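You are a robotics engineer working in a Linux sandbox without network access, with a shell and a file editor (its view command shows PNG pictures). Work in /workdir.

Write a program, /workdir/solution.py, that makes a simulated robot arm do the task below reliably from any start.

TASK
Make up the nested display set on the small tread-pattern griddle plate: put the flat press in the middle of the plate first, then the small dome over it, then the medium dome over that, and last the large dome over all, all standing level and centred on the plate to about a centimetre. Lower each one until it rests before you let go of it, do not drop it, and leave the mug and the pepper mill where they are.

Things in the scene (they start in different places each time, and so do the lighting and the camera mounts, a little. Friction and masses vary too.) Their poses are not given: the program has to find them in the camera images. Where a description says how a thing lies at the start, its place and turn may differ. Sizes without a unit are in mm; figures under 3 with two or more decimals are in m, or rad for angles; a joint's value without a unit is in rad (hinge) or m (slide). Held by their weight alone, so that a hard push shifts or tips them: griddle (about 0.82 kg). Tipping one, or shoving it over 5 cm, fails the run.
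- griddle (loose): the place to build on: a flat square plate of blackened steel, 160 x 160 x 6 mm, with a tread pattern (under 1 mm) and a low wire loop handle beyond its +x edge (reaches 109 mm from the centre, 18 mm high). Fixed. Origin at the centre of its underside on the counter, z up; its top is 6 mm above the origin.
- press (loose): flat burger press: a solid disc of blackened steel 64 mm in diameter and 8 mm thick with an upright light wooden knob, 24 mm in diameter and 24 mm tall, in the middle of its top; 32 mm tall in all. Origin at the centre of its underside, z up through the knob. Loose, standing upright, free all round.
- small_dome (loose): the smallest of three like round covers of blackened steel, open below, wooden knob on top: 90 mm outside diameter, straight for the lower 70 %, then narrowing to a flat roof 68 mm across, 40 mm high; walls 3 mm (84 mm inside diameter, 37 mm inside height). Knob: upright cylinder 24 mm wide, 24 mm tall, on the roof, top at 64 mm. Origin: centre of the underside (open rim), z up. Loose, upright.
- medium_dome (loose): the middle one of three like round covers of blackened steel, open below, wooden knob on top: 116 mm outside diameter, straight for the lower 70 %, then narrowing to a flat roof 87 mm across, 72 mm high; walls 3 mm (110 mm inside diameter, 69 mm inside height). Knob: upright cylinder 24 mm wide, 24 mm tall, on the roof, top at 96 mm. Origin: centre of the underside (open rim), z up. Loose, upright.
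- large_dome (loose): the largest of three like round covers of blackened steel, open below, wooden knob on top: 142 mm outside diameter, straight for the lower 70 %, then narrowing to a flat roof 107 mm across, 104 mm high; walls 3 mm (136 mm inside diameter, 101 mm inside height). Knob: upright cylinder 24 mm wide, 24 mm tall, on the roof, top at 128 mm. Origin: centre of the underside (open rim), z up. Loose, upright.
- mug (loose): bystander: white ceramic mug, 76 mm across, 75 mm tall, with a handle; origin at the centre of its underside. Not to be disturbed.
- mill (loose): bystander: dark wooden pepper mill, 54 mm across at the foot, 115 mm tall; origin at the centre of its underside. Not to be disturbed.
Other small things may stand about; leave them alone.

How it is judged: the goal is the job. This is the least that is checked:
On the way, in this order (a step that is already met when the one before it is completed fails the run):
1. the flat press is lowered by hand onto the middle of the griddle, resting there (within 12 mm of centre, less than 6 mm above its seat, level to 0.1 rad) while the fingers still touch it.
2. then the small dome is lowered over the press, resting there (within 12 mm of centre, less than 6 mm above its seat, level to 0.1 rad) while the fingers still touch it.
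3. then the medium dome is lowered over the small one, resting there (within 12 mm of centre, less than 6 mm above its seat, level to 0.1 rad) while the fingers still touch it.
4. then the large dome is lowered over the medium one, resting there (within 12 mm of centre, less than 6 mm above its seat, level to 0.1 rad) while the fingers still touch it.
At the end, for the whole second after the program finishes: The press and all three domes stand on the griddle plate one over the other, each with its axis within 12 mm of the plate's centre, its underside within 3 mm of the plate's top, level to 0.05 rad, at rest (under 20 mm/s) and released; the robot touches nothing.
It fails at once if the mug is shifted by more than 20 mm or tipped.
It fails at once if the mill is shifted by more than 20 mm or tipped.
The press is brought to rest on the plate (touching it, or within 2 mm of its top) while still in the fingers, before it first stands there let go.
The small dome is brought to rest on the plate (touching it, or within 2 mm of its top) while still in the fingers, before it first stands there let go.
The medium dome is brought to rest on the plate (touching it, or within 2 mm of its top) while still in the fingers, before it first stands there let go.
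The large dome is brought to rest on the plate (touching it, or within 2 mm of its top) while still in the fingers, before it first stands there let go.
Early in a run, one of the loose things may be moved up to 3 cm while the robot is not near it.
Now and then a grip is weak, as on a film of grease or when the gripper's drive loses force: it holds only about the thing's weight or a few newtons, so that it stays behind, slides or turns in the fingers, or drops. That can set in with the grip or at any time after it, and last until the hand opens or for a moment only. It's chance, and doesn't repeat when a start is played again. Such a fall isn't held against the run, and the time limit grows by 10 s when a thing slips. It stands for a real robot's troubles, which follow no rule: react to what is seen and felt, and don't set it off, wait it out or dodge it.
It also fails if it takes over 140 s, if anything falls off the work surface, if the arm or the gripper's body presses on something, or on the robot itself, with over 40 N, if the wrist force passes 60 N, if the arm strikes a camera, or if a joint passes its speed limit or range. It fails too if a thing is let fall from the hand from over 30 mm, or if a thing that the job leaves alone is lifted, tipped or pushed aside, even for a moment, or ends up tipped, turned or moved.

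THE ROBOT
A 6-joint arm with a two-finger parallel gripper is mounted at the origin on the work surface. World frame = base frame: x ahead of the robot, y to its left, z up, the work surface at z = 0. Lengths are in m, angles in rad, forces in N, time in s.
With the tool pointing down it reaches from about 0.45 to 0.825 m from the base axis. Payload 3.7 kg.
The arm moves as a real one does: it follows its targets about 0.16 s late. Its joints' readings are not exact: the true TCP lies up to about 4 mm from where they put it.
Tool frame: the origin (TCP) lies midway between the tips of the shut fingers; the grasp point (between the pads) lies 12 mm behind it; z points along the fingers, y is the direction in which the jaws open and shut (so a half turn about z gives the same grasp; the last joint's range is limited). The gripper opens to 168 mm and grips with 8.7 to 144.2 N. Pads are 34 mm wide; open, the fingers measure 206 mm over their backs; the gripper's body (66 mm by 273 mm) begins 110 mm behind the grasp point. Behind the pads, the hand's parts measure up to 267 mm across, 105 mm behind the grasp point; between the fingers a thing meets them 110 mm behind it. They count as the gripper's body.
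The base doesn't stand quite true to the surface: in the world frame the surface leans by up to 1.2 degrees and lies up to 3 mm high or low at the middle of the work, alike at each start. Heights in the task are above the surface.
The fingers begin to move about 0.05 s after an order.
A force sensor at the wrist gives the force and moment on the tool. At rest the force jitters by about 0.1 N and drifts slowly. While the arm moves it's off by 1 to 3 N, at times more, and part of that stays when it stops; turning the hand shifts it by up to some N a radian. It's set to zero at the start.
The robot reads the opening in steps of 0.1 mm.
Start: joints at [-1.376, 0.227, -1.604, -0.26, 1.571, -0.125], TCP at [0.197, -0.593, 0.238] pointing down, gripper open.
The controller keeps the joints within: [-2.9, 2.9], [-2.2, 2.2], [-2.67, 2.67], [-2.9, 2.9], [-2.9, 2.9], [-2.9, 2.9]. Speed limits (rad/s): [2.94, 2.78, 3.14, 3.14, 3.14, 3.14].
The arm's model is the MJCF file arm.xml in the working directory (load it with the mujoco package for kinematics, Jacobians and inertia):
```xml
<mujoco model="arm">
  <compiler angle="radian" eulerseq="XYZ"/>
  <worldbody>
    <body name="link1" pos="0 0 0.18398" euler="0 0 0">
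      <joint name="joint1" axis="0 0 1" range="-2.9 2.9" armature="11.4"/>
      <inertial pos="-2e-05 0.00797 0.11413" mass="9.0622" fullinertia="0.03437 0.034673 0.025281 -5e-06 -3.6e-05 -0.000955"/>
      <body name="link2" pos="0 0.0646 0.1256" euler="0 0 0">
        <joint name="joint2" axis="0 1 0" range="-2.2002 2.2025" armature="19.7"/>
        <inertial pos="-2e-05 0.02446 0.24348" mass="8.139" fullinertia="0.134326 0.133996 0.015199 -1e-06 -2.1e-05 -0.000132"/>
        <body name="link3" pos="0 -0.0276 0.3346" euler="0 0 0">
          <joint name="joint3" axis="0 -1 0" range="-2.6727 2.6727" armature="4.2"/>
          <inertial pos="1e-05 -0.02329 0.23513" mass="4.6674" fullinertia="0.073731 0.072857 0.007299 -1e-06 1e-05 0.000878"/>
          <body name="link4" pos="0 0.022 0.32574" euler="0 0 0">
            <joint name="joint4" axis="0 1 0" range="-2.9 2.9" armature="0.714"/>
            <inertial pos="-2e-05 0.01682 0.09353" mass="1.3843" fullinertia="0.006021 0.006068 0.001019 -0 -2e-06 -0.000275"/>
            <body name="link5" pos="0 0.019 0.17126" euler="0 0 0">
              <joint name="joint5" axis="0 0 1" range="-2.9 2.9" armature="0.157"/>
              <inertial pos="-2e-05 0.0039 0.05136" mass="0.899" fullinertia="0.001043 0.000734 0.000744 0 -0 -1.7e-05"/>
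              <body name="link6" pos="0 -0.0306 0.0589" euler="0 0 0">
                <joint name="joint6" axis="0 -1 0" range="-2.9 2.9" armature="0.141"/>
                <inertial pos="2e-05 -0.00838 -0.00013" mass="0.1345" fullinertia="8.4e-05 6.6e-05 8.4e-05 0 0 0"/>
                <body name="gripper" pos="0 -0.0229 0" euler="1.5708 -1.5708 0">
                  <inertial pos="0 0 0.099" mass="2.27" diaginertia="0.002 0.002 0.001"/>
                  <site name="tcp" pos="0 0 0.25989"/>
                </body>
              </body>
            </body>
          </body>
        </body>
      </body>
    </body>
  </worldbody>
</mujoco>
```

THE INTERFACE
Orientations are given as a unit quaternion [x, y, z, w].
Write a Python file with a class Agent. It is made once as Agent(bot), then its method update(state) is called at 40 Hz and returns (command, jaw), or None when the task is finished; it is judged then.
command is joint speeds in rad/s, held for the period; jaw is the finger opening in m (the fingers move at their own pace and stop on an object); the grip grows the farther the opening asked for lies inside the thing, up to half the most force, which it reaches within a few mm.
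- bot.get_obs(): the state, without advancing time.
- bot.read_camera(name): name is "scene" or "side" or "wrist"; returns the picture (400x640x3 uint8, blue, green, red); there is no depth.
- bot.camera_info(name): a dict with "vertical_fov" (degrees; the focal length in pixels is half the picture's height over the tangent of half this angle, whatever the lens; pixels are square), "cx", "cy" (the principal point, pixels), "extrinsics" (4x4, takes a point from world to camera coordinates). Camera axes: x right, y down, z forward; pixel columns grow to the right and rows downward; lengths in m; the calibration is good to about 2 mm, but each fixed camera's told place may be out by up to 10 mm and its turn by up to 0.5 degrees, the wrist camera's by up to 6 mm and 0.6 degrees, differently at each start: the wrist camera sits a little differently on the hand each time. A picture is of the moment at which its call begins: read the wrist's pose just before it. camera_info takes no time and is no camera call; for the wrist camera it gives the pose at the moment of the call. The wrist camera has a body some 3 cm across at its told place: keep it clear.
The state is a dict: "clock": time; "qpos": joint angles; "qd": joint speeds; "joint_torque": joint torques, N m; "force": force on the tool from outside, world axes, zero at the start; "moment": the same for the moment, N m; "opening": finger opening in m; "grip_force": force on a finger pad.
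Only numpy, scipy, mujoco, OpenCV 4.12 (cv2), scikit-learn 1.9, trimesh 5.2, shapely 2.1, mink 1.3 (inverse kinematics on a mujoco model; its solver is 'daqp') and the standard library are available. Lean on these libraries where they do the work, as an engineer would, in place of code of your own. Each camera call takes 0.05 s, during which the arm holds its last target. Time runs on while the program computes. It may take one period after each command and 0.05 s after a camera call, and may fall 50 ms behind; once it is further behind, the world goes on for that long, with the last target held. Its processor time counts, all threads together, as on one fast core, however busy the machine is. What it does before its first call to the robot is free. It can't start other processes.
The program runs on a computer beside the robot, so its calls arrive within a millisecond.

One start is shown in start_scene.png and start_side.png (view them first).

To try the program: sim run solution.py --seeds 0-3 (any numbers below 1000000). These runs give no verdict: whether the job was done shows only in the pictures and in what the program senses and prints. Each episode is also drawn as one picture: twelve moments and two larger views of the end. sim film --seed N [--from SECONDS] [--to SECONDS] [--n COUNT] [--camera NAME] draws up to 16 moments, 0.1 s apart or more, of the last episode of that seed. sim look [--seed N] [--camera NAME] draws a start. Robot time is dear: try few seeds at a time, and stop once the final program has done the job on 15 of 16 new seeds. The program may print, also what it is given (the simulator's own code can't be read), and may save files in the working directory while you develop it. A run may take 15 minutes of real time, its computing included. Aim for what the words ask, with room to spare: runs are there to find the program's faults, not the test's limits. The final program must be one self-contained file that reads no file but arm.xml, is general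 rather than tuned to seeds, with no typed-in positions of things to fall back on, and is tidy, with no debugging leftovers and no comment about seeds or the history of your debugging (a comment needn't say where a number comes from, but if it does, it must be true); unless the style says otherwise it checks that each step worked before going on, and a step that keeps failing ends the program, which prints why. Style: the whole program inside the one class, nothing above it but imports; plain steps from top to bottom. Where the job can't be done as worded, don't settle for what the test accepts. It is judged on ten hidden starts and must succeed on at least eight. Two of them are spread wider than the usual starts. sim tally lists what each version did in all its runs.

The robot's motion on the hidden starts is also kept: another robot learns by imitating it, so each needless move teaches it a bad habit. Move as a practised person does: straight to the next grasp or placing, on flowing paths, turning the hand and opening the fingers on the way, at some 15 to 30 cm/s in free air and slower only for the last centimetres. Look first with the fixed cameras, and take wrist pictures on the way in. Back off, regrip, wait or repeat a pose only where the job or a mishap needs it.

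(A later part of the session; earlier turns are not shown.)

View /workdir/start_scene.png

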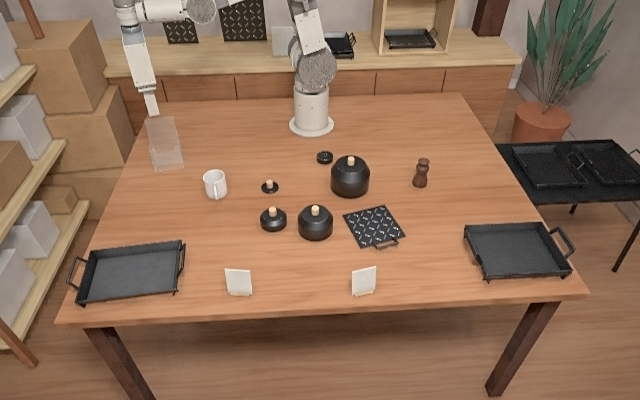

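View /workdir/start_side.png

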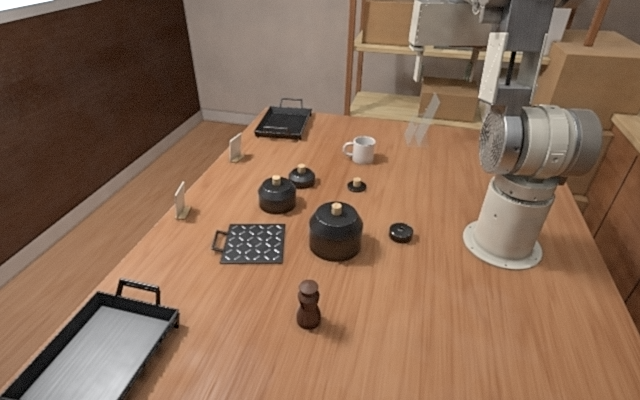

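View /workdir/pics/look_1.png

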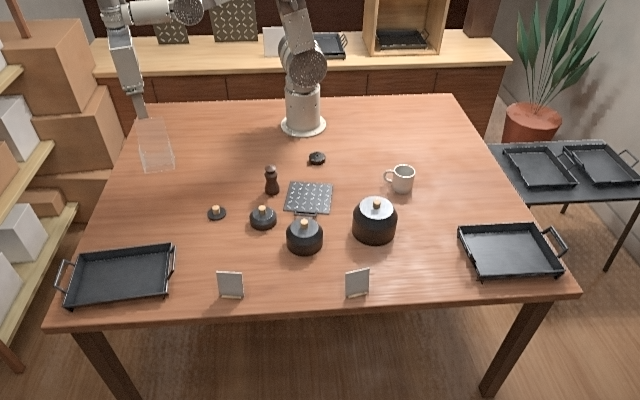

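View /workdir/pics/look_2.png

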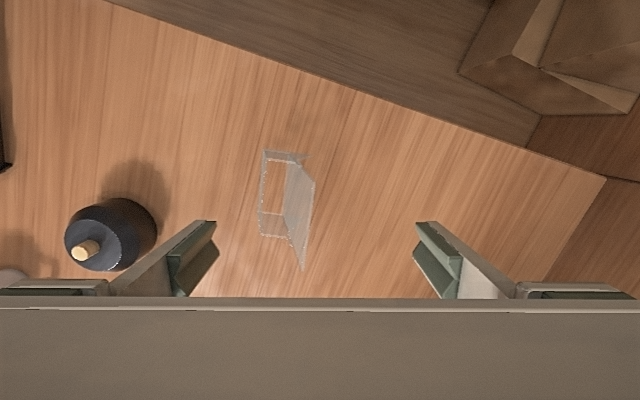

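```bash
cd /workdir; mkdir -p data; cat > probe0.py <<'E'
import numpy as np, cv2, pickle, time, os
class Agent:
    def __init__(s,bot):
        s.bot=bot
    def update(s,st):
        d={'st':st}
        for c in ('scene','side','wrist'):
            d[c+'_i']=s.bot.camera_info(c); d[c]=s.bot.read_camera(c)
        n='data/p0_%d.pkl'%time.time_ns()
        pickle.dump(d,open(n,'wb'))
        print(n,st); print({k:v for k,v in d.items() if k.endswith('_i')})
        return None
E
time sim run probe0.py --seeds 0-1; ls data pics
```

```text
seed 0: ran (1.45 s)
  peaks (forces smoothed over 0.04 s; joint_speed as a share of its limit): {'wrist_N': 0.03, 'joint_speed': 0.0}
  printed:
    data/p0_1799213093741254783.pkl {'clock': 0.0, 'qpos': array([-1.37611165,  0.22661895, -1.60494267, -0.25952608,  1.57079597,
           -0.12512098]), 'qd': array([ 0.00074031, -0.00040387, -0.00148861, -0.00125299, -0.00159769,
           -0.00042459]), 'joint_torque': array([ 3.04713316e-01, -5.01576128e+01,  3.35533152e+01, -8.77251263e+00,
            2.37265141e-02,  1.27041063e-02]), 'force': array([0., 0., 0.]), 'moment': array([-3.14509100e-05, -4.42524352e-04,  2.67687583e-04]), 'grip_force': 0.0, 'opening': 0.168028}
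    {'scene_i': {'vertical_fov': 50.217041668892904, 'cx': 316.5613240841575, 'cy': 197.99579451195717, 'extrinsics': array([[ 0.05565327,  0.99844377, -0.00357001, -0.04255946],
           [ 0.67092835, -0.04004505, -0.7404401 , -0.31921541],
           [-0.73943077,  0.03881269, -0.67211287,  1.89875416],
           [ 0.        ,  0.        ,  0.        ,  1.        ]])}, 'side_i': {'vertical_fov': 53.106500678765705, 'cx': 311.9667214886093, 'cy': 199.10997742481712, 'extrinsics': array([[-0.95993116, -0.27932022,  0.02263587,  0.51025822],
           [-0.17501475,  0.53445847, -0.82687604,  0.11813941],
           [ 0.21886527, -0.79770568, -0.5619285 ,  1.04257496],
           [ 0.        ,  0.        ,  0.        ,  1.        ]])}, 'wrist_i': {'vertical_fov': 71.75472716748642, 'cx': 319.0614214465192, 'cy': 199.32504927353423, 'extrinsics': array([[-9.49327041e-01, -3.14289768e-01, -3.32531702e-04,
            -4.29830823e-03],
           [-3.02694832e-01,  9.14018228e-01,  2.70086131e-01,
             5.66949542e-01],
           [-8.45813674e-02,  2.56500723e-01, -9.62836108e-01,
             6.32578818e-01],
           [ 0.00000000e+00,  0.00000000e+00,  0.00000000e+00,
             1.00000000e+00]])}}
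seed 1: ran (1.45 s)
  peaks (forces smoothed over 0.04 s; joint_speed as a share of its limit): {'wrist_N': 0.03, 'joint_speed': 0.0}
  printed:
    data/p0_1799213093155472590.pkl {'clock': 0.0, 'qpos': array([-1.37610203,  0.22662777, -1.60495609, -0.25953566,  1.57079869,
           -0.12509552]), 'qd': array([-0.00035383,  0.00036743, -0.00125525, -0.00066033,  0.00144698,
            0.00095597]), 'joint_torque': array([ 3.11514303e-01, -5.01987384e+01,  3.35688375e+01, -8.76785511e+00,
            5.83828297e-02,  2.93646642e-02]), 'force': array([0., 0., 0.]), 'moment': array([0.00512911, 0.00341921, 0.0019327 ]), 'grip_force': 0.0, 'opening': 0.168028}
    {'scene_i': {'vertical_fov': 50.217041668892904, 'cx': 316.5613240841575, 'cy': 197.99579451195717, 'extrinsics': array([[ 0.07803917,  0.99694755, -0.00233792, -0.05995029],
           [ 0.6602057 , -0.05343654, -0.74918153, -0.32884976],
           [-0.74701962,  0.056922  , -0.6623606 ,  1.8784437 ],
           [ 0.        ,  0.        ,  0.        ,  1.        ]])}, 'side_i': {'vertical_fov': 53.106500678765705, 'cx': 311.9667214886093, 'cy': 199.10997742481712, 'extrinsics': array([[-0.96787851, -0.25110104, -0.0126273 ,  0.51391481],
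           [-0.13222039,  0.55108107, -0.82390984,  0.09325509],
           [ 0.21384328, -0.79577504, -0.56658021,  1.06498466],
           [ 0.        ,  0.        ,  0.        ,  1.        ]])}, 'wrist_i': {'vertical_fov': 71.75472716748642, 'cx': 319.0614214465192, 'cy': 199.32504927353423, 'extrinsics': array([[-9.49327041e-01, -3.14289768e-01, -3.32531702e-04,
            -4.28751298e-03],
           [-3.02694832e-01,  9.14018228e-01,  2.70086131e-01,
             5.66950823e-01],
           [-8.45813674e-02,  2.56500723e-01, -9.62836108e-01,
             6.32578297e-01],
           [ 0.00000000e+00,  0.00000000e+00,  0.00000000e+00,
             1.00000000e+00]])}}
2 run
data:
p0_1799213093155472590.pkl
p0_1799213093741254783.pkl

pics:
look_1.png
look_2.png

real	0m3.010s
user	0m0.027s
sys	0m0.008s
```

```bash
cd /workdir; sim run probe0.py --seeds 2-23 >/dev/null; cat > v.py <<'E'
import pickle,glob,cv2,numpy as np,mujoco
fs=sorted(glob.glob('data/p0_*'))
D=[pickle.load(open(f,'rb')) for f in fs]
for c,(x0,x1,y0,y1) in (('scene',(130,510,100,310)),('side',(130,510,100,370))):
    ims=[cv2.putText(d[c][y0:y1,x0:x1].copy(),str(i),(5,20),0,.7,(255,255,255),2) for i,d in enumerate(D)]
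    cv2.imwrite(f'pics/m_{c}.png',np.vstack([np.hstack(ims[i:i+4]) for i in range(0,24,4)]))
m=mujoco.MjModel.from_xml_path('arm.xml');dd=mujoco.MjData(m)
np.set_printoptions(precision=4,suppress=True)
for d in D[:4]:
    dd.qpos[:]=d['st']['qpos'];mujoco.mj_kinematics(m,dd)
    T=np.eye(4);T[:3,:3]=dd.site_xmat[0].reshape(3,3);T[:3,3]=dd.site_xpos[0]
    print(T,np.linalg.inv(T)@np.linalg.inv(d['wrist_i']['extrinsics']),[np.linalg.inv(d[c+'_i']['extrinsics'])[:3,3] for c in('scene','side')])
E
python v.py
```

View /workdir/pics/m_scene.png

View /workdir/pics/m_side.png

```text
[[ 0.3144 -0.9493 -0.0002  0.1964]
 [-0.9493 -0.3144  0.0012 -0.5929]
 [-0.0012 -0.0002 -1.      0.238 ]
 [ 0.      0.      0.      1.    ]] [[-0.0001 -0.9632 -0.2689  0.0919]
 [ 1.     -0.     -0.0002  0.0045]
 [ 0.0002 -0.2689  0.9632 -0.2181]
 [ 0.      0.      0.      1.    ]] [array([ 1.625 , -0.0647,  0.9977]), array([0.282 , 0.9251, 0.6867])]
[[ 0.3144 -0.9493 -0.0002  0.1964]
 [-0.9493 -0.3144  0.0012 -0.5929]
 [-0.0012 -0.0002 -1.      0.238 ]
 [ 0.      0.      0.      1.    ]] [[-0.0001 -0.9632 -0.2689  0.0919]
 [ 1.     -0.     -0.0002  0.0045]
 [ 0.0002 -0.2689  0.9632 -0.2181]
 [ 0.      0.      0.      1.    ]] [array([ 1.6205, -0.044 ,  1.0397]), array([0.2823, 0.9111, 0.672 ])]
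[[ 0.3144 -0.9493 -0.0002  0.1964]
 [-0.9493 -0.3144  0.0012 -0.5929]
 [-0.0012 -0.0002 -1.      0.238 ]
 [ 0.      0.      0.      1.    ]] [[-0.0001 -0.9632 -0.2689  0.0919]
 [ 1.     -0.     -0.0002  0.0045]
 [ 0.0002 -0.2689  0.9632 -0.2181]
 [ 0.      0.      0.      1.    ]] [array([ 1.6385, -0.0348,  1.0213]), array([0.2794, 0.9318, 0.7091])]
[[ 0.3144 -0.9493 -0.0002  0.1964]
 [-0.9493 -0.3144  0.0012 -0.5929]
 [-0.0012 -0.0002 -1.      0.238 ]
 [ 0.      0.      0.      1.    ]] [[-0.0001 -0.9632 -0.2689  0.0919]
 [ 1.     -0.0001 -0.0002  0.0045]
 [ 0.0002 -0.2689  0.9632 -0.2181]
 [ 0.      0.      0.      1.    ]] [array([ 1.6288, -0.0538,  1.024 ]), array([0.2628, 0.9215, 0.6944])]
```

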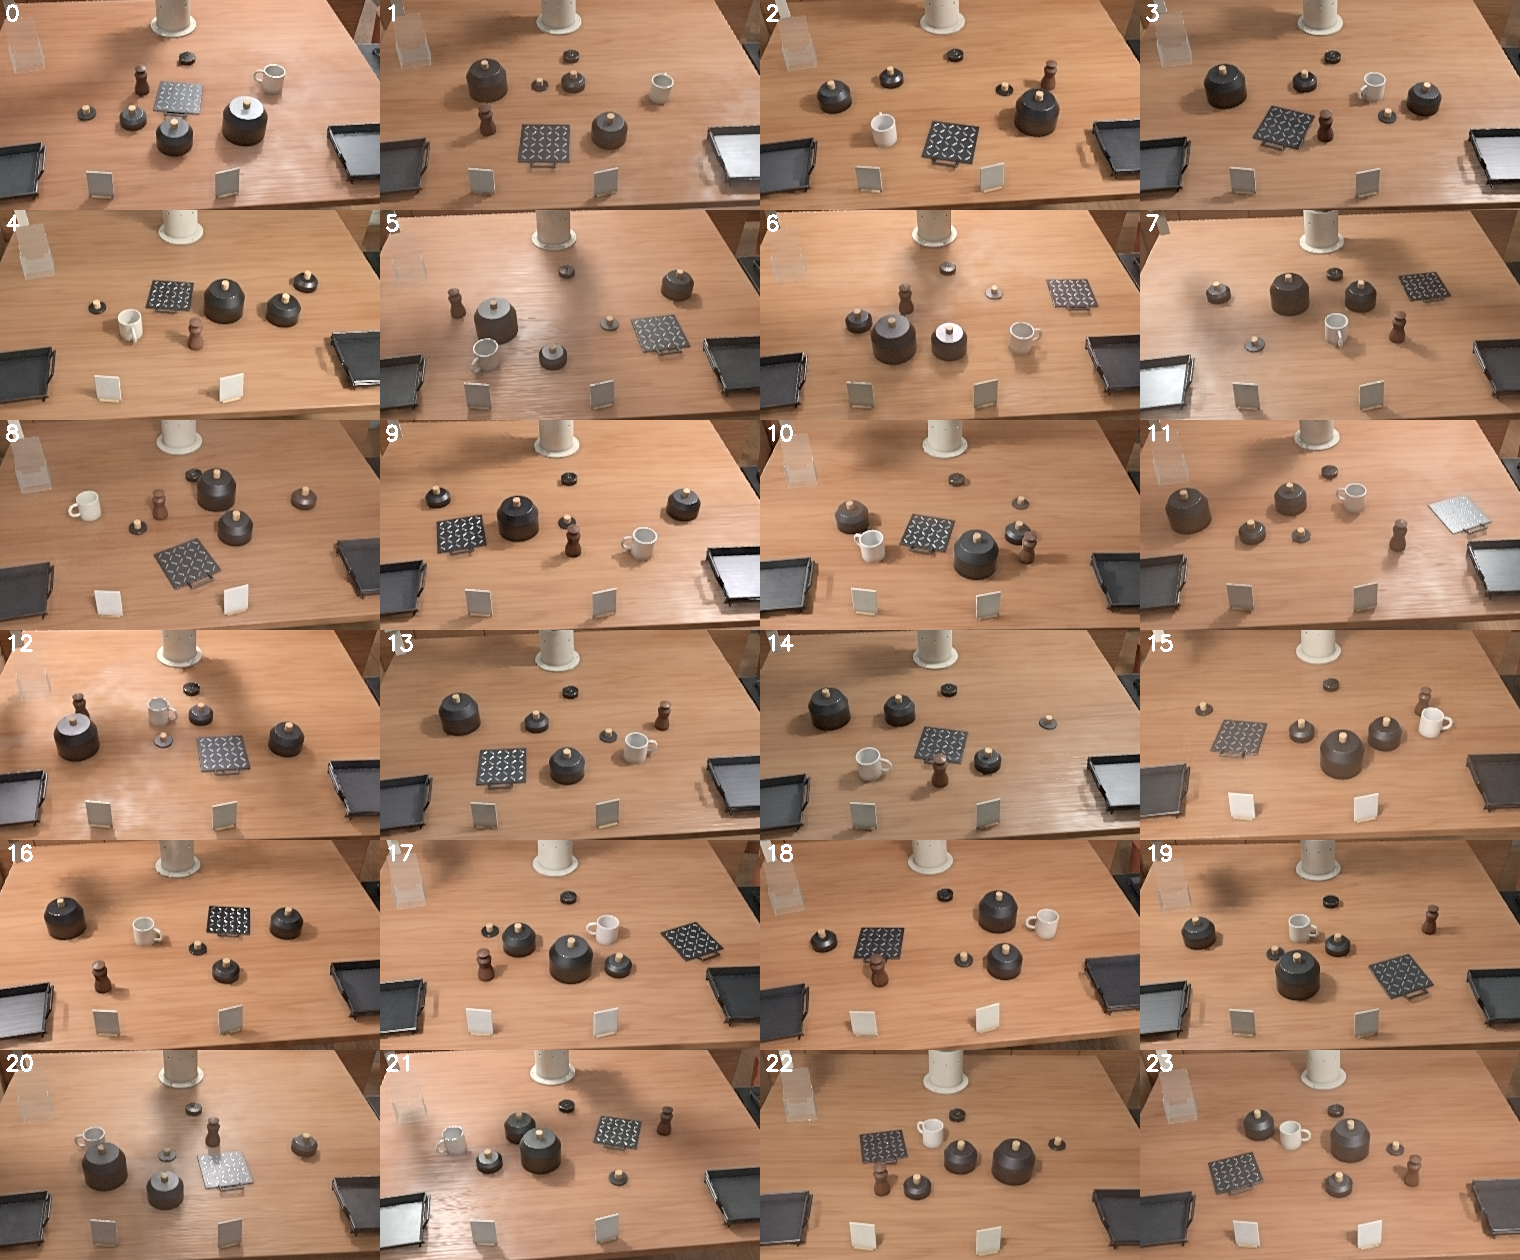

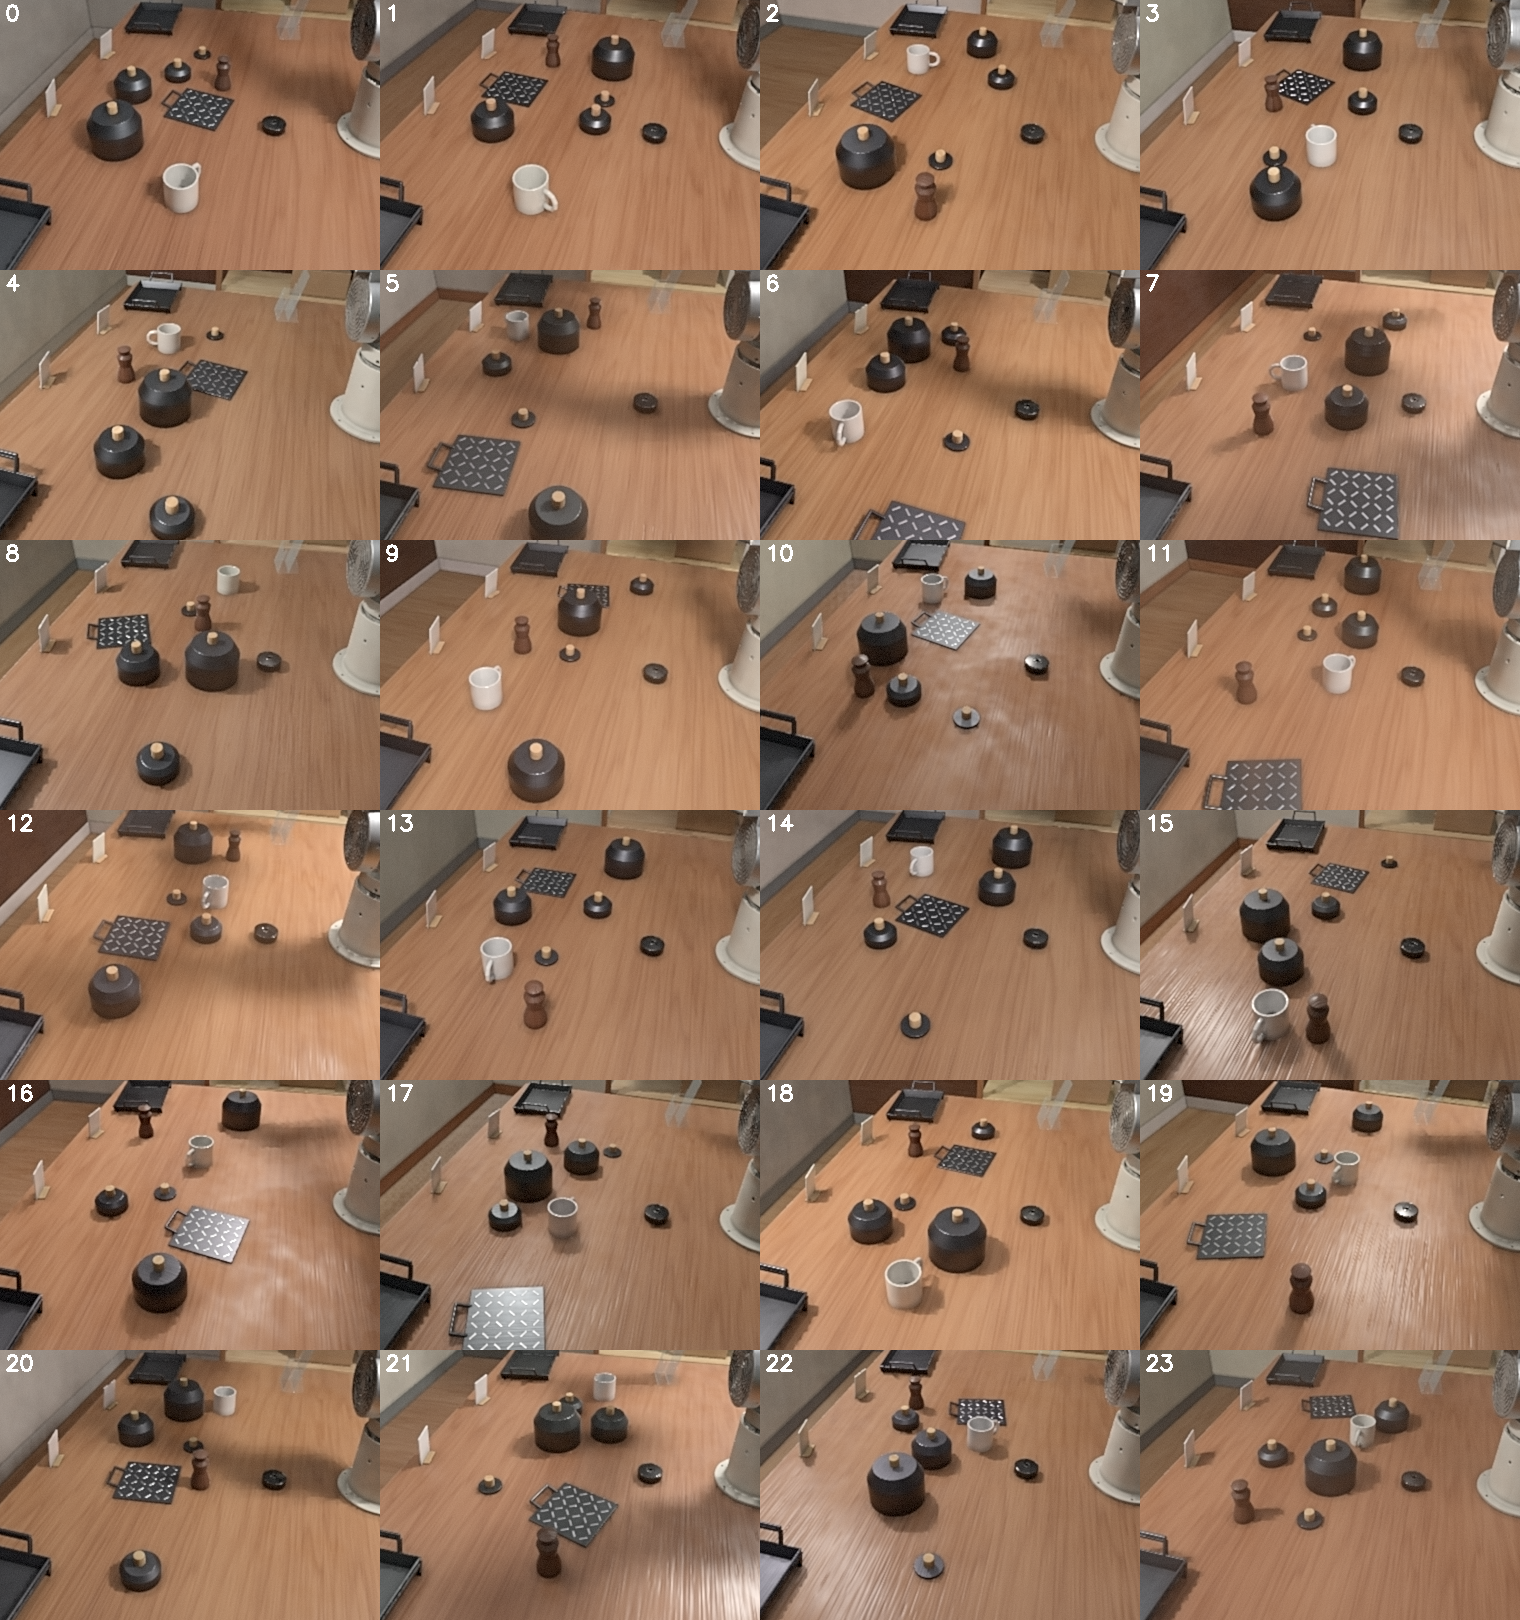

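```bash
cd /workdir; cat > v2.py <<'E'
import pickle,glob,cv2,numpy as np
fs=sorted(glob.glob('data/p0_*'))
D=[pickle.load(open(f,'rb')) for f in fs]
rows=[]
for i in (0,5,6,20,21,14):
    r=[]
    for c in ('scene','side'):
        im=D[i][c][90:340,130:510].astype(np.float32)
        ch=(im[...,2]-im[...,0])/(im.sum(2)+20)
        r+=[im.astype(np.uint8),cv2.cvtColor(np.clip(ch*800,0,255).astype(np.uint8),8)]
    rows.append(np.hstack(r))
cv2.imwrite('pics/a.png',np.vstack(rows))
rows=[]
for i in (0,5,6,20,9):
    w=D[i]['wrist']
    rows.append(cv2.resize(np.hstack([w[205:305,130:240],w[205:305,400:510]]),None,fx=4,fy=4,interpolation=cv2.INTER_CUBIC))
cv2.imwrite('pics/b.png',np.vstack([np.hstack(rows[:2]),np.hstack(rows[2:4])]))
E
python v2.py
```

View /workdir/pics/a.png

View /workdir/pics/b.png

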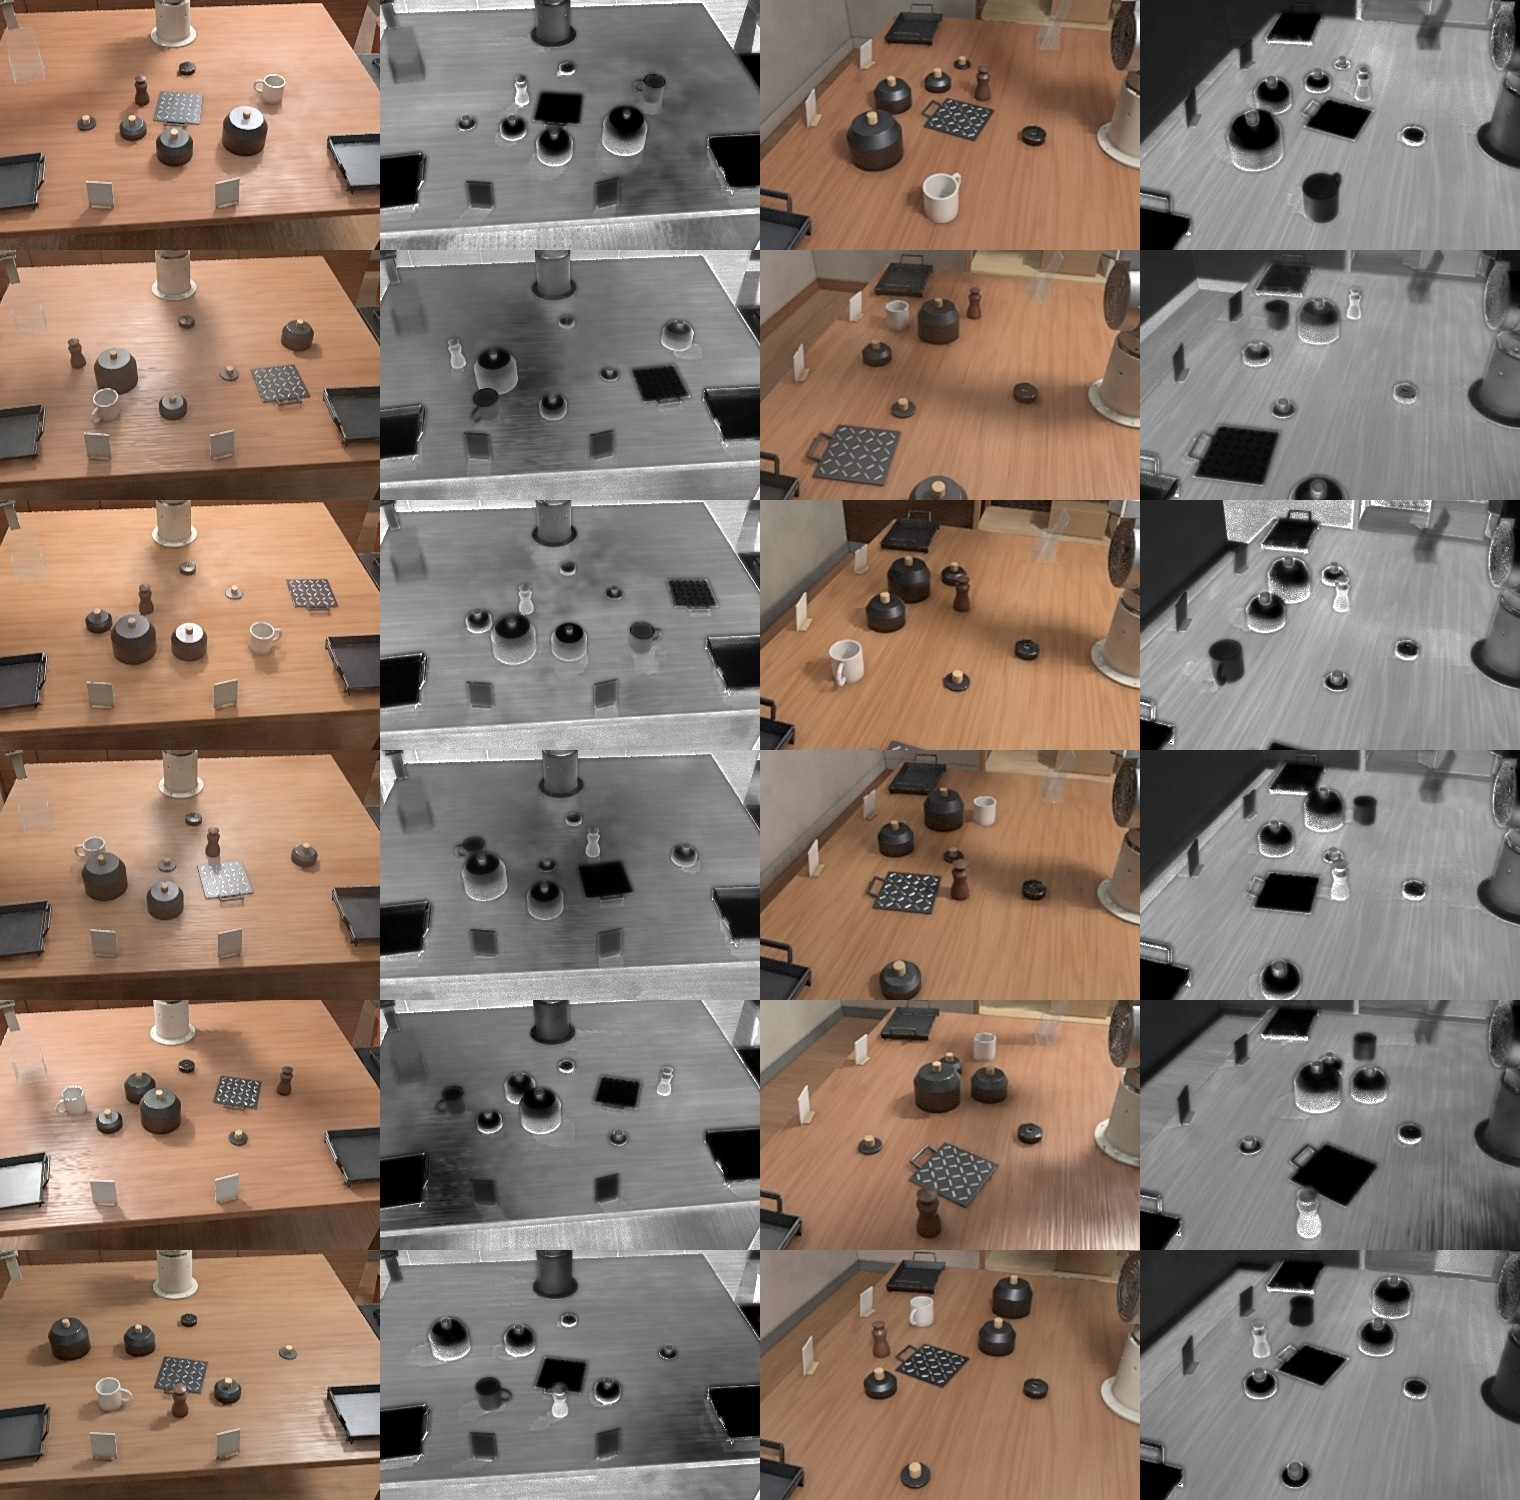

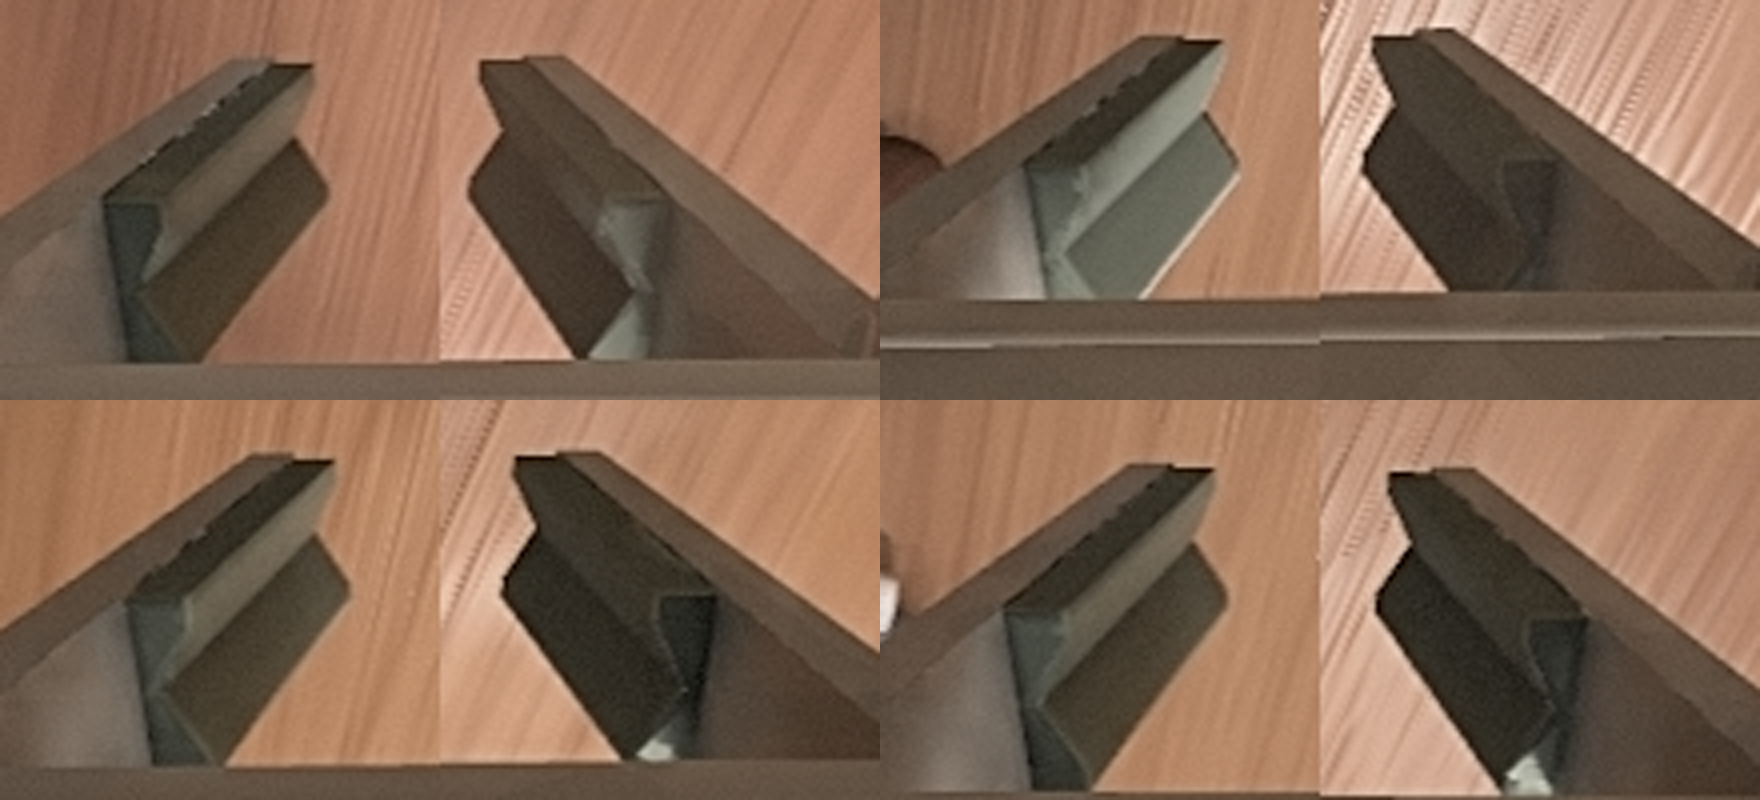

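```bash
cd /workdir; cat > co.py <<'E'
import pickle,glob,cv2,numpy as np,time
from types import SimpleNamespace as NS
cv2.setNumThreads(1)
K=[(.012,0),(.012,.024)]
def knob(h): return [(.012,h),(.012,h+.024)]
def dome(r,rr,h): return [[(r,0),(r,.7*h),(rr,h)],knob(h)]
SH={'large':dome(.071,.0535,.104),'medium':dome(.058,.0435,.072),'small':dome(.045,.034,.04),'press':[[(.032,0),(.032,.008)],knob(.008)],
 'mug':[[(.038,0),(.038,.075)]],'mill':[[(.027,0),(.016,.06)],[(.021,.06),(.021,.115)]],'plate':[[(.08*2**.5,0),(.08*2**.5,.006)]]}
def view(img,info):
    f=200/np.tan(np.radians(info['vertical_fov'])/2)
    Km=np.array([[f,0,info['cx']],[0,f,info['cy']],[0,0,1]])
    im=img.astype(np.float32)
    sm=cv2.resize(img,None,fx=.125,fy=.125,interpolation=cv2.INTER_AREA)
    t=cv2.resize(cv2.medianBlur(sm,15),(640,400)).astype(np.float32)
    red=im[...,2]-im[...,0]; tr=np.maximum(t[...,2]-t[...,0],30)
    grey=np.clip((.8-red/tr)/.45,0,1)
    rel=im[...,1]/np.maximum(t[...,1],30)
    dark=np.clip((.8-rel)/.3,0,1)
    steel=np.maximum(grey,dark)
    return NS(P=Km@info['extrinsics'][:3],img=img,steel=steel,grey=grey,dark=dark,white=grey*(1-dark),brown=dark*np.clip((im[...,2]/(im[...,0]+5)-1.2)/.4,0,1))
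def proj(v,X):
    h=X@v.P[:,:3].T+v.P[:,3]; return h[...,:2]/h[...,2:]
def parts(n,yaw=0):
    a=np.arange(4)*np.pi/2+np.pi/4+yaw if n=='plate' else np.arange(24)*np.pi/12
    return [np.array([np.c_[r*np.cos(a),r*np.sin(a),z+0*a] for r,z in p]).reshape(-1,3) for p in SH[n]]
def paint(m,uv,val): cv2.fillConvexPoly(m,(cv2.convexHull(uv.astype(np.float32))*16).round().astype(np.int32),val,8,4)
def match(v,n,pos,yaw,mp):
    c=pos.mean(0); o=proj(v,c)
    pp=[proj(v,p+c)-o for p in parts(n,yaw)]
    lo=np.floor(np.vstack(pp).min(0))-4; sz=(np.ceil(np.vstack(pp).max(0))+5-lo).astype(int)
    lab=np.zeros(sz[::-1],np.uint8)
    for i,p in enumerate(pp): paint(lab,p-lo,1+i*(n!='mill'))
    body,kn=lab==1,lab==2
    ring=(cv2.dilate(lab,np.ones((7,7)))>0)&(lab==0)
    ker=body/body.sum()-.7*ring/ring.sum()-.3*kn/max(kn.sum(),1)
    at=(proj(v,pos)+lo).round().astype(int)
    a=at.min(0); s=at.max(0)-a+sz
    patch=cv2.warpAffine(mp,np.float32([[1,0,-a[0]],[0,1,-a[1]]]),tuple(s),flags=cv2.INTER_NEAREST)
    r=cv2.matchTemplate(patch,ker.astype(np.float32),cv2.TM_CCORR)
    return r[at[:,1]-a[1],at[:,0]-a[0]]
def survey(vs):
    g=np.mgrid[.15:.9:.006,-.7:.7:.006].reshape(2,-1).T
    r=np.hypot(*g.T); g=g[(r>.4)&(r<.88)]
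    pos=np.c_[g,0*g[:,0]]
    _,tile=np.unique((g//.13).astype(int),axis=0,return_inverse=True)
    tiles=[np.flatnonzero(tile==t) for t in range(tile.max()+1)]
    out={}
    free=np.ones(len(pos),bool)
    for n in ('large','plate','medium','mug','mill','small','press'):
        best=(-9,)
        for yaw in (np.arange(6)*np.pi/12 if n=='plate' else [0]):
            sc=np.zeros((2,len(pos)))
            for i,v in enumerate(vs):
                mp=getattr(v,{'mug':'white','mill':'brown','plate':'grey'}.get(n,'steel'))
                for t in tiles: sc[i,t]=match(v,n,pos[t],yaw,mp)
            s=sc.mean(0)
            for m,o in out.items(): s[np.linalg.norm(pos-o[1],axis=1)<min(SH[m][0][0][0],.08)+min(SH[n][0][0][0],.08)]=-1
            k=s.argmax()
            if s[k]>best[0]: best=(s[k],pos[k],yaw,sc[:,k],s[np.linalg.norm(pos-pos[k],axis=1)>.08].max())
        out[n]=best
        for v in vs:
            m=np.zeros((400,640),np.uint8)
            for p in parts(n,best[2]): paint(m,proj(v,p+best[1]),1)
            for k in('steel','white','brown','grey'): getattr(v,k)[m>0]=.3
    return out
if __name__=='__main__':
  D=[pickle.load(open(f,'rb')) for f in sorted(glob.glob('data/p0_*'))]
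  ims=[[],[]];A=[]
  for i,d in enumerate(D):
    t=time.time();vs=[view(d[c],d[c+'_i']) for c in('scene','side')];o=survey(vs)
    print(i,'%.2f'%(time.time()-t),' '.join('%s %.2f/%.2f|%.2f'%(n,*b[3],b[4]) for n,b in o.items()))
    A+=[b[1] for b in o.values()]
    for j,v in enumerate(vs):
        im=v.img.copy()
        for (n,b),col in zip(o.items(),[(0,0,255),(255,255,0),(0,255,0),(255,0,255),(255,255,255),(255,0,0),(0,255,255)]):
            for p in parts(n,b[2]): cv2.polylines(im,[(cv2.convexHull(proj(v,p+b[1]).astype(np.float32))*16).astype(np.int32)],True,col,1,16,4)
        ims[j].append(im[100:(310,370)[j],130:510])
  for j in (0,1): cv2.imwrite(f'pics/m{j}.png',np.vstack([np.hstack(ims[j][i:i+4]) for i in range(0,24,4)]))
  A=np.array(A);r=np.hypot(*A.T[:2]);print(A.min(0),A.max(0),r.min(),r.max(),np.degrees(np.percentile(np.arctan2(A[:,1],A[:,0]),[0,100])))
E
python co.py
```

View /workdir/pics/m0.png

```text
0 1.11 large 0.45/0.70|0.42 plate 0.77/0.83|0.44 medium 0.52/0.80|0.43 mug 0.44/0.77|0.26 mill 0.53/0.39|0.19 small 0.70/0.77|0.29 press 0.56/0.66|0.22
1 1.06 large 0.47/0.83|0.43 plate 0.76/0.81|0.45 medium 0.61/0.73|0.41 mug 0.48/0.81|0.38 mill 0.58/0.42|0.18 small 0.59/0.60|0.26 press 0.33/0.46|0.20
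2 1.04 large 0.50/0.75|0.58 plate 0.85/0.79|0.47 medium 0.57/0.82|0.45 mug 0.75/0.78|0.35 mill 0.54/0.47|0.23 small 0.67/0.79|0.33 press 0.67/0.50|0.22
3 1.05 large 0.68/0.81|0.49 plate 0.79/0.75|0.46 medium 0.44/0.72|0.48 mug 0.66/0.81|0.34 mill 0.65/0.45|0.20 small 0.72/0.70|0.30 press 0.61/0.63|0.19
4 1.01 large 0.70/0.63|0.53 plate 0.81/0.74|0.51 medium 0.68/0.72|0.50 mug 0.74/0.64|0.49 mill 0.36/0.49|0.20 small 0.64/0.67|0.30 press 0.73/0.42|0.19
5 1.06 large 0.48/0.74|0.51 plate 0.78/0.82|0.43 medium 0.56/0.62|0.49 mug 0.38/0.55|0.27 mill 0.67/0.49|0.24 small 0.56/0.73|0.30 press 0.36/0.68|0.19
6 1.18 large 0.60/0.81|0.49 plate 0.78/0.70|0.46 medium 0.63/0.71|0.47 mug 0.54/0.82|0.19 mill 0.63/0.57|0.22 small 0.65/0.51|0.35 press 0.59/0.72|0.18
7 1.19 large 0.58/0.71|0.53 plate 0.81/0.56|0.44 medium 0.51/0.72|0.49 mug 0.54/0.64|0.24 mill 0.33/0.64|0.24 small 0.45/0.68|0.34 press 0.67/0.25|0.19
8 1.14 large 0.63/0.59|0.40 plate 0.79/0.71|0.45 medium 0.75/0.58|0.45 mug 0.58/0.70|0.42 mill 0.40/0.43|0.17 small 0.71/0.65|0.33 press 0.74/0.17|0.23
9 1.11 large 0.63/0.52|0.54 plate 0.85/0.24|0.49 medium 0.42/0.79|0.44 mug 0.57/0.68|0.28 mill 0.62/0.33|0.21 small 0.59/0.70|0.26 press 0.49/0.37|0.20
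10 1.10 large 0.67/0.57|0.55 plate 0.81/0.83|0.43 medium 0.61/0.64|0.42 mug 0.68/0.42|0.20 mill 0.33/0.46|0.18 small 0.58/0.52|0.34 press 0.44/0.57|0.20
11 1.12 large 0.74/0.76|0.50 plate 0.78/0.64|0.43 medium 0.68/0.77|0.41 mug 0.55/0.73|0.22 mill 0.56/0.38|0.21 small 0.75/0.65|0.25 press 0.61/0.51|0.22
12 1.13 large 0.45/0.75|0.49 plate 0.74/0.84|0.44 medium 0.38/0.83|0.39 mug 0.45/0.66|0.23 mill 0.41/0.54|0.19 small 0.52/0.77|0.27 press 0.21/0.67|0.19
13 1.12 large 0.73/0.74|0.57 plate 0.85/0.76|0.50 medium 0.64/0.74|0.46 mug 0.71/0.83|0.24 mill 0.54/0.51|0.21 small 0.71/0.79|0.33 press 0.63/0.70|0.21
14 1.15 large 0.47/0.84|0.48 plate 0.79/0.78|0.50 medium 0.67/0.73|0.49 mug 0.71/0.72|0.29 mill 0.56/0.40|0.16 small 0.58/0.82|0.41 press 0.63/0.74|0.20
15 1.14 large 0.73/0.59|0.50 plate 0.76/0.85|0.40 medium 0.74/0.47|0.45 mug 0.73/0.61|0.28 mill 0.22/0.59|0.16 small 0.73/0.62|0.32 press 0.33/0.60|0.21
16 1.14 large 0.63/0.43|0.53 plate 0.55/0.46|0.41 medium 0.47/0.58|0.29 mug 0.66/0.29|0.28 mill 0.61/0.58|0.46 small 0.37/0.33|0.25 press -0.02/0.49|0.22
17 1.15 large 0.69/0.56|0.58 plate 0.76/0.60|0.51 medium 0.65/0.60|0.49 mug 0.78/0.46|0.28 mill 0.58/0.55|0.27 small 0.66/0.47|0.34 press 0.69/0.56|0.22
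18 1.12 large 0.66/0.65|0.55 plate 0.77/0.80|0.50 medium 0.65/0.61|0.47 mug 0.74/0.63|0.37 mill 0.56/0.47|0.25 small 0.81/0.73|0.35 press 0.77/0.58|0.30
19 1.15 large 0.59/0.55|0.54 plate 0.78/0.67|0.45 medium 0.47/0.48|0.29 mug 0.51/0.45|0.30 mill 0.55/0.56|0.38 small 0.39/0.35|0.35 press 0.36/0.46|0.22
20 1.10 large 0.55/0.76|0.53 plate 0.67/0.77|0.46 medium 0.69/0.76|0.47 mug 0.45/0.67|0.21 mill 0.55/0.47|0.17 small 0.55/0.63|0.27 press 0.57/0.34|0.20
21 1.12 large 0.53/0.66|0.52 plate 0.81/0.85|0.40 medium 0.52/0.61|0.37 mug 0.66/0.48|0.23 mill 0.63/0.44|0.20 small 0.69/0.26|0.34 press 0.64/0.71|0.19
22 1.11 large 0.76/0.52|0.50 plate 0.83/0.77|0.42 medium 0.76/0.56|0.43 mug 0.77/0.48|0.33 mill 0.45/0.51|0.20 small 0.72/0.60|0.34 press 0.57/0.64|0.23
23 1.14 large 0.69/0.71|0.51 plate 0.85/0.73|0.44 medium 0.69/0.58|0.44 mug 0.69/0.58|0.44 mill 0.44/0.49|0.14 small 0.71/0.73|0.34 press 0.63/0.67|0.20
[ 0.354 -0.7    0.   ] [0.792 0.494 0.   ] 0.4113003768537053 0.8361148246502988 [-59.03624347  48.35072871]
```

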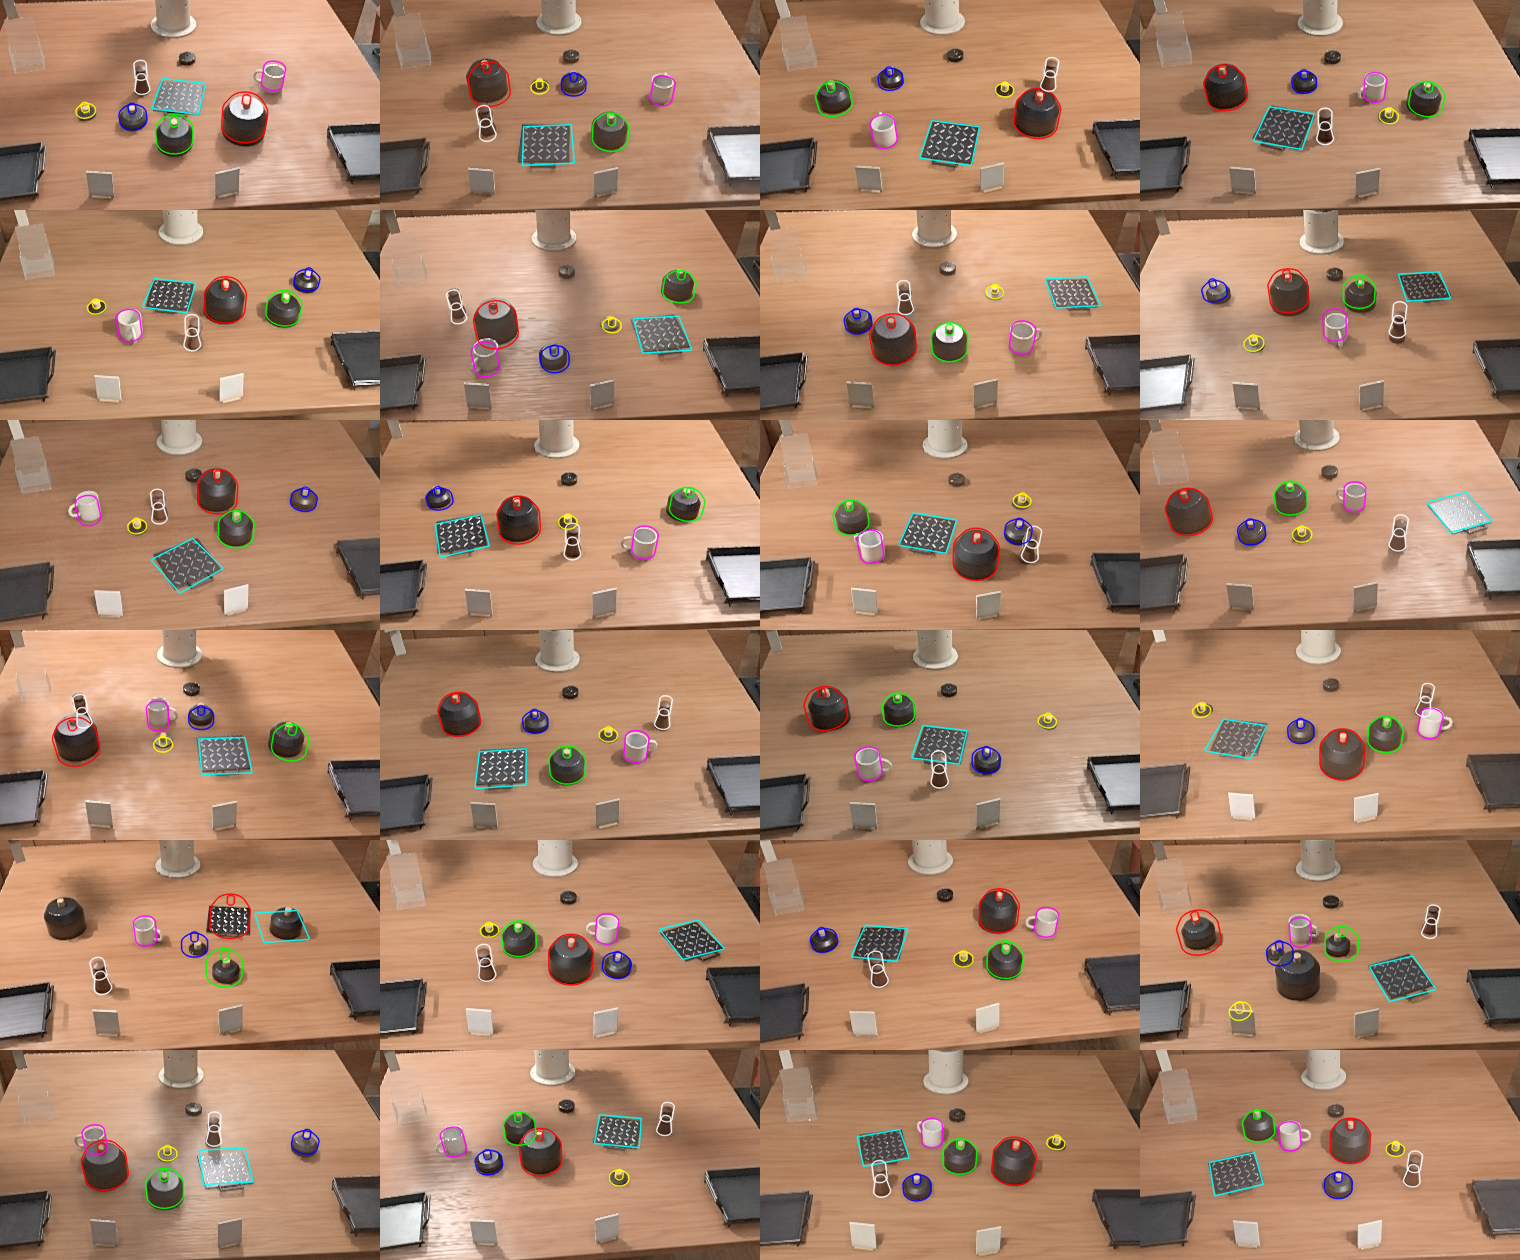

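```bash
cd /workdir; cat > dist.py <<'E'
import pickle,glob,cv2,numpy as np
from scipy.optimize import minimize_scalar
D=[pickle.load(open(f,'rb')) for f in sorted(glob.glob('data/p0_*'))]
def trace(im,p0,p1,w=12):
    p0=np.array(p0,float);p1=np.array(p1,float);d=(p1-p0)/np.linalg.norm(p1-p0);n=np.array([-d[1],d[0]])
    P=p0+np.linspace(0,1,150)[:,None]*(p1-p0);s=np.arange(-w,w+.1,.25)
    S=(P[:,None]+s[None,:,None]*n).astype(np.float32)
    g=cv2.remap(cv2.GaussianBlur(im[...,2].astype(np.float32),(0,0),1.2),S[...,0],S[...,1],cv2.INTER_CUBIC)
    k=np.abs(np.gradient(g,axis=1)).argmax(1);return S[np.arange(150),k]
def fit(P,info):
    f=200/np.tan(np.radians(info['vertical_fov'])/2);x=(P-[info['cx'],info['cy']])/f
    def c(k):
        u=x*(1-k*(x**2).sum(1,keepdims=True));l=cv2.fitLine((u*f).astype(np.float32),cv2.DIST_HUBER,.5,.001,.001).ravel()
        return np.minimum(np.abs((u*f-l[2:])@[-l[1],l[0]]),1.5).mean()/np.ptp(u[:,0])*np.ptp(x[:,0])
    ks=np.arange(-.2,.2,.005);cs=[c(k) for k in ks];return round(ks[np.argmin(cs)],3),round(min(cs),2),round(c(0),2)
for d in D[:12]:
    print(fit(trace(d['wrist'],(130,5),(590,172),16),d['wrist_i']), fit(trace(d['wrist'],(5,298),(635,298),8),d['wrist_i']))
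im=cv2.imread('start_scene.png');print(fit(trace(im,(62,323),(580,293),4),D[0]['scene_i']))
im=cv2.imread('start_side.png');print(fit(trace(im,(130,275),(262,116),5),D[0]['side_i']),fit(trace(im,(5,268),(198,113),5),D[0]['side_i']))
E
python dist.py
```

```text
(np.float64(0.005), np.float64(0.42), np.float64(0.44)) (np.float64(0.0), np.float64(0.62), np.float64(0.62))
(np.float64(0.005), np.float64(0.36), np.float64(0.37)) (np.float64(0.0), np.float64(0.46), np.float64(0.46))
(np.float64(0.005), np.float64(0.37), np.float64(0.39)) (np.float64(-0.04), np.float64(0.85), np.float64(1.01))
(np.float64(0.01), np.float64(0.38), np.float64(0.44)) (np.float64(0.005), np.float64(0.76), np.float64(0.76))
(np.float64(0.0), np.float64(0.37), np.float64(0.37)) (np.float64(-0.165), np.float64(1.03), np.float64(1.09))
(np.float64(0.01), np.float64(0.52), np.float64(0.55)) (np.float64(0.01), np.float64(0.24), np.float64(0.32))
(np.float64(0.01), np.float64(0.41), np.float64(0.46)) (np.float64(-0.005), np.float64(0.47), np.float64(0.47))
(np.float64(0.02), np.float64(0.44), np.float64(0.63)) (np.float64(0.02), np.float64(0.66), np.float64(0.72))
(np.float64(-0.005), np.float64(0.4), np.float64(0.42)) (np.float64(0.005), np.float64(0.43), np.float64(0.44))
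(np.float64(0.0), np.float64(0.44), np.float64(0.44)) (np.float64(-0.005), np.float64(0.98), np.float64(1.12))
(np.float64(0.005), np.float64(0.41), np.float64(0.41)) (np.float64(0.0), np.float64(0.1), np.float64(0.1))
(np.float64(0.005), np.float64(0.44), np.float64(0.45)) (np.float64(-0.005), np.float64(0.84), np.float64(0.86))
(np.float64(0.005), np.float64(0.24), np.float64(0.24))
(np.float64(-0.2), np.float64(1.15), np.float64(1.26)) (np.float64(-0.005), np.float64(0.26), np.float64(0.26))
```

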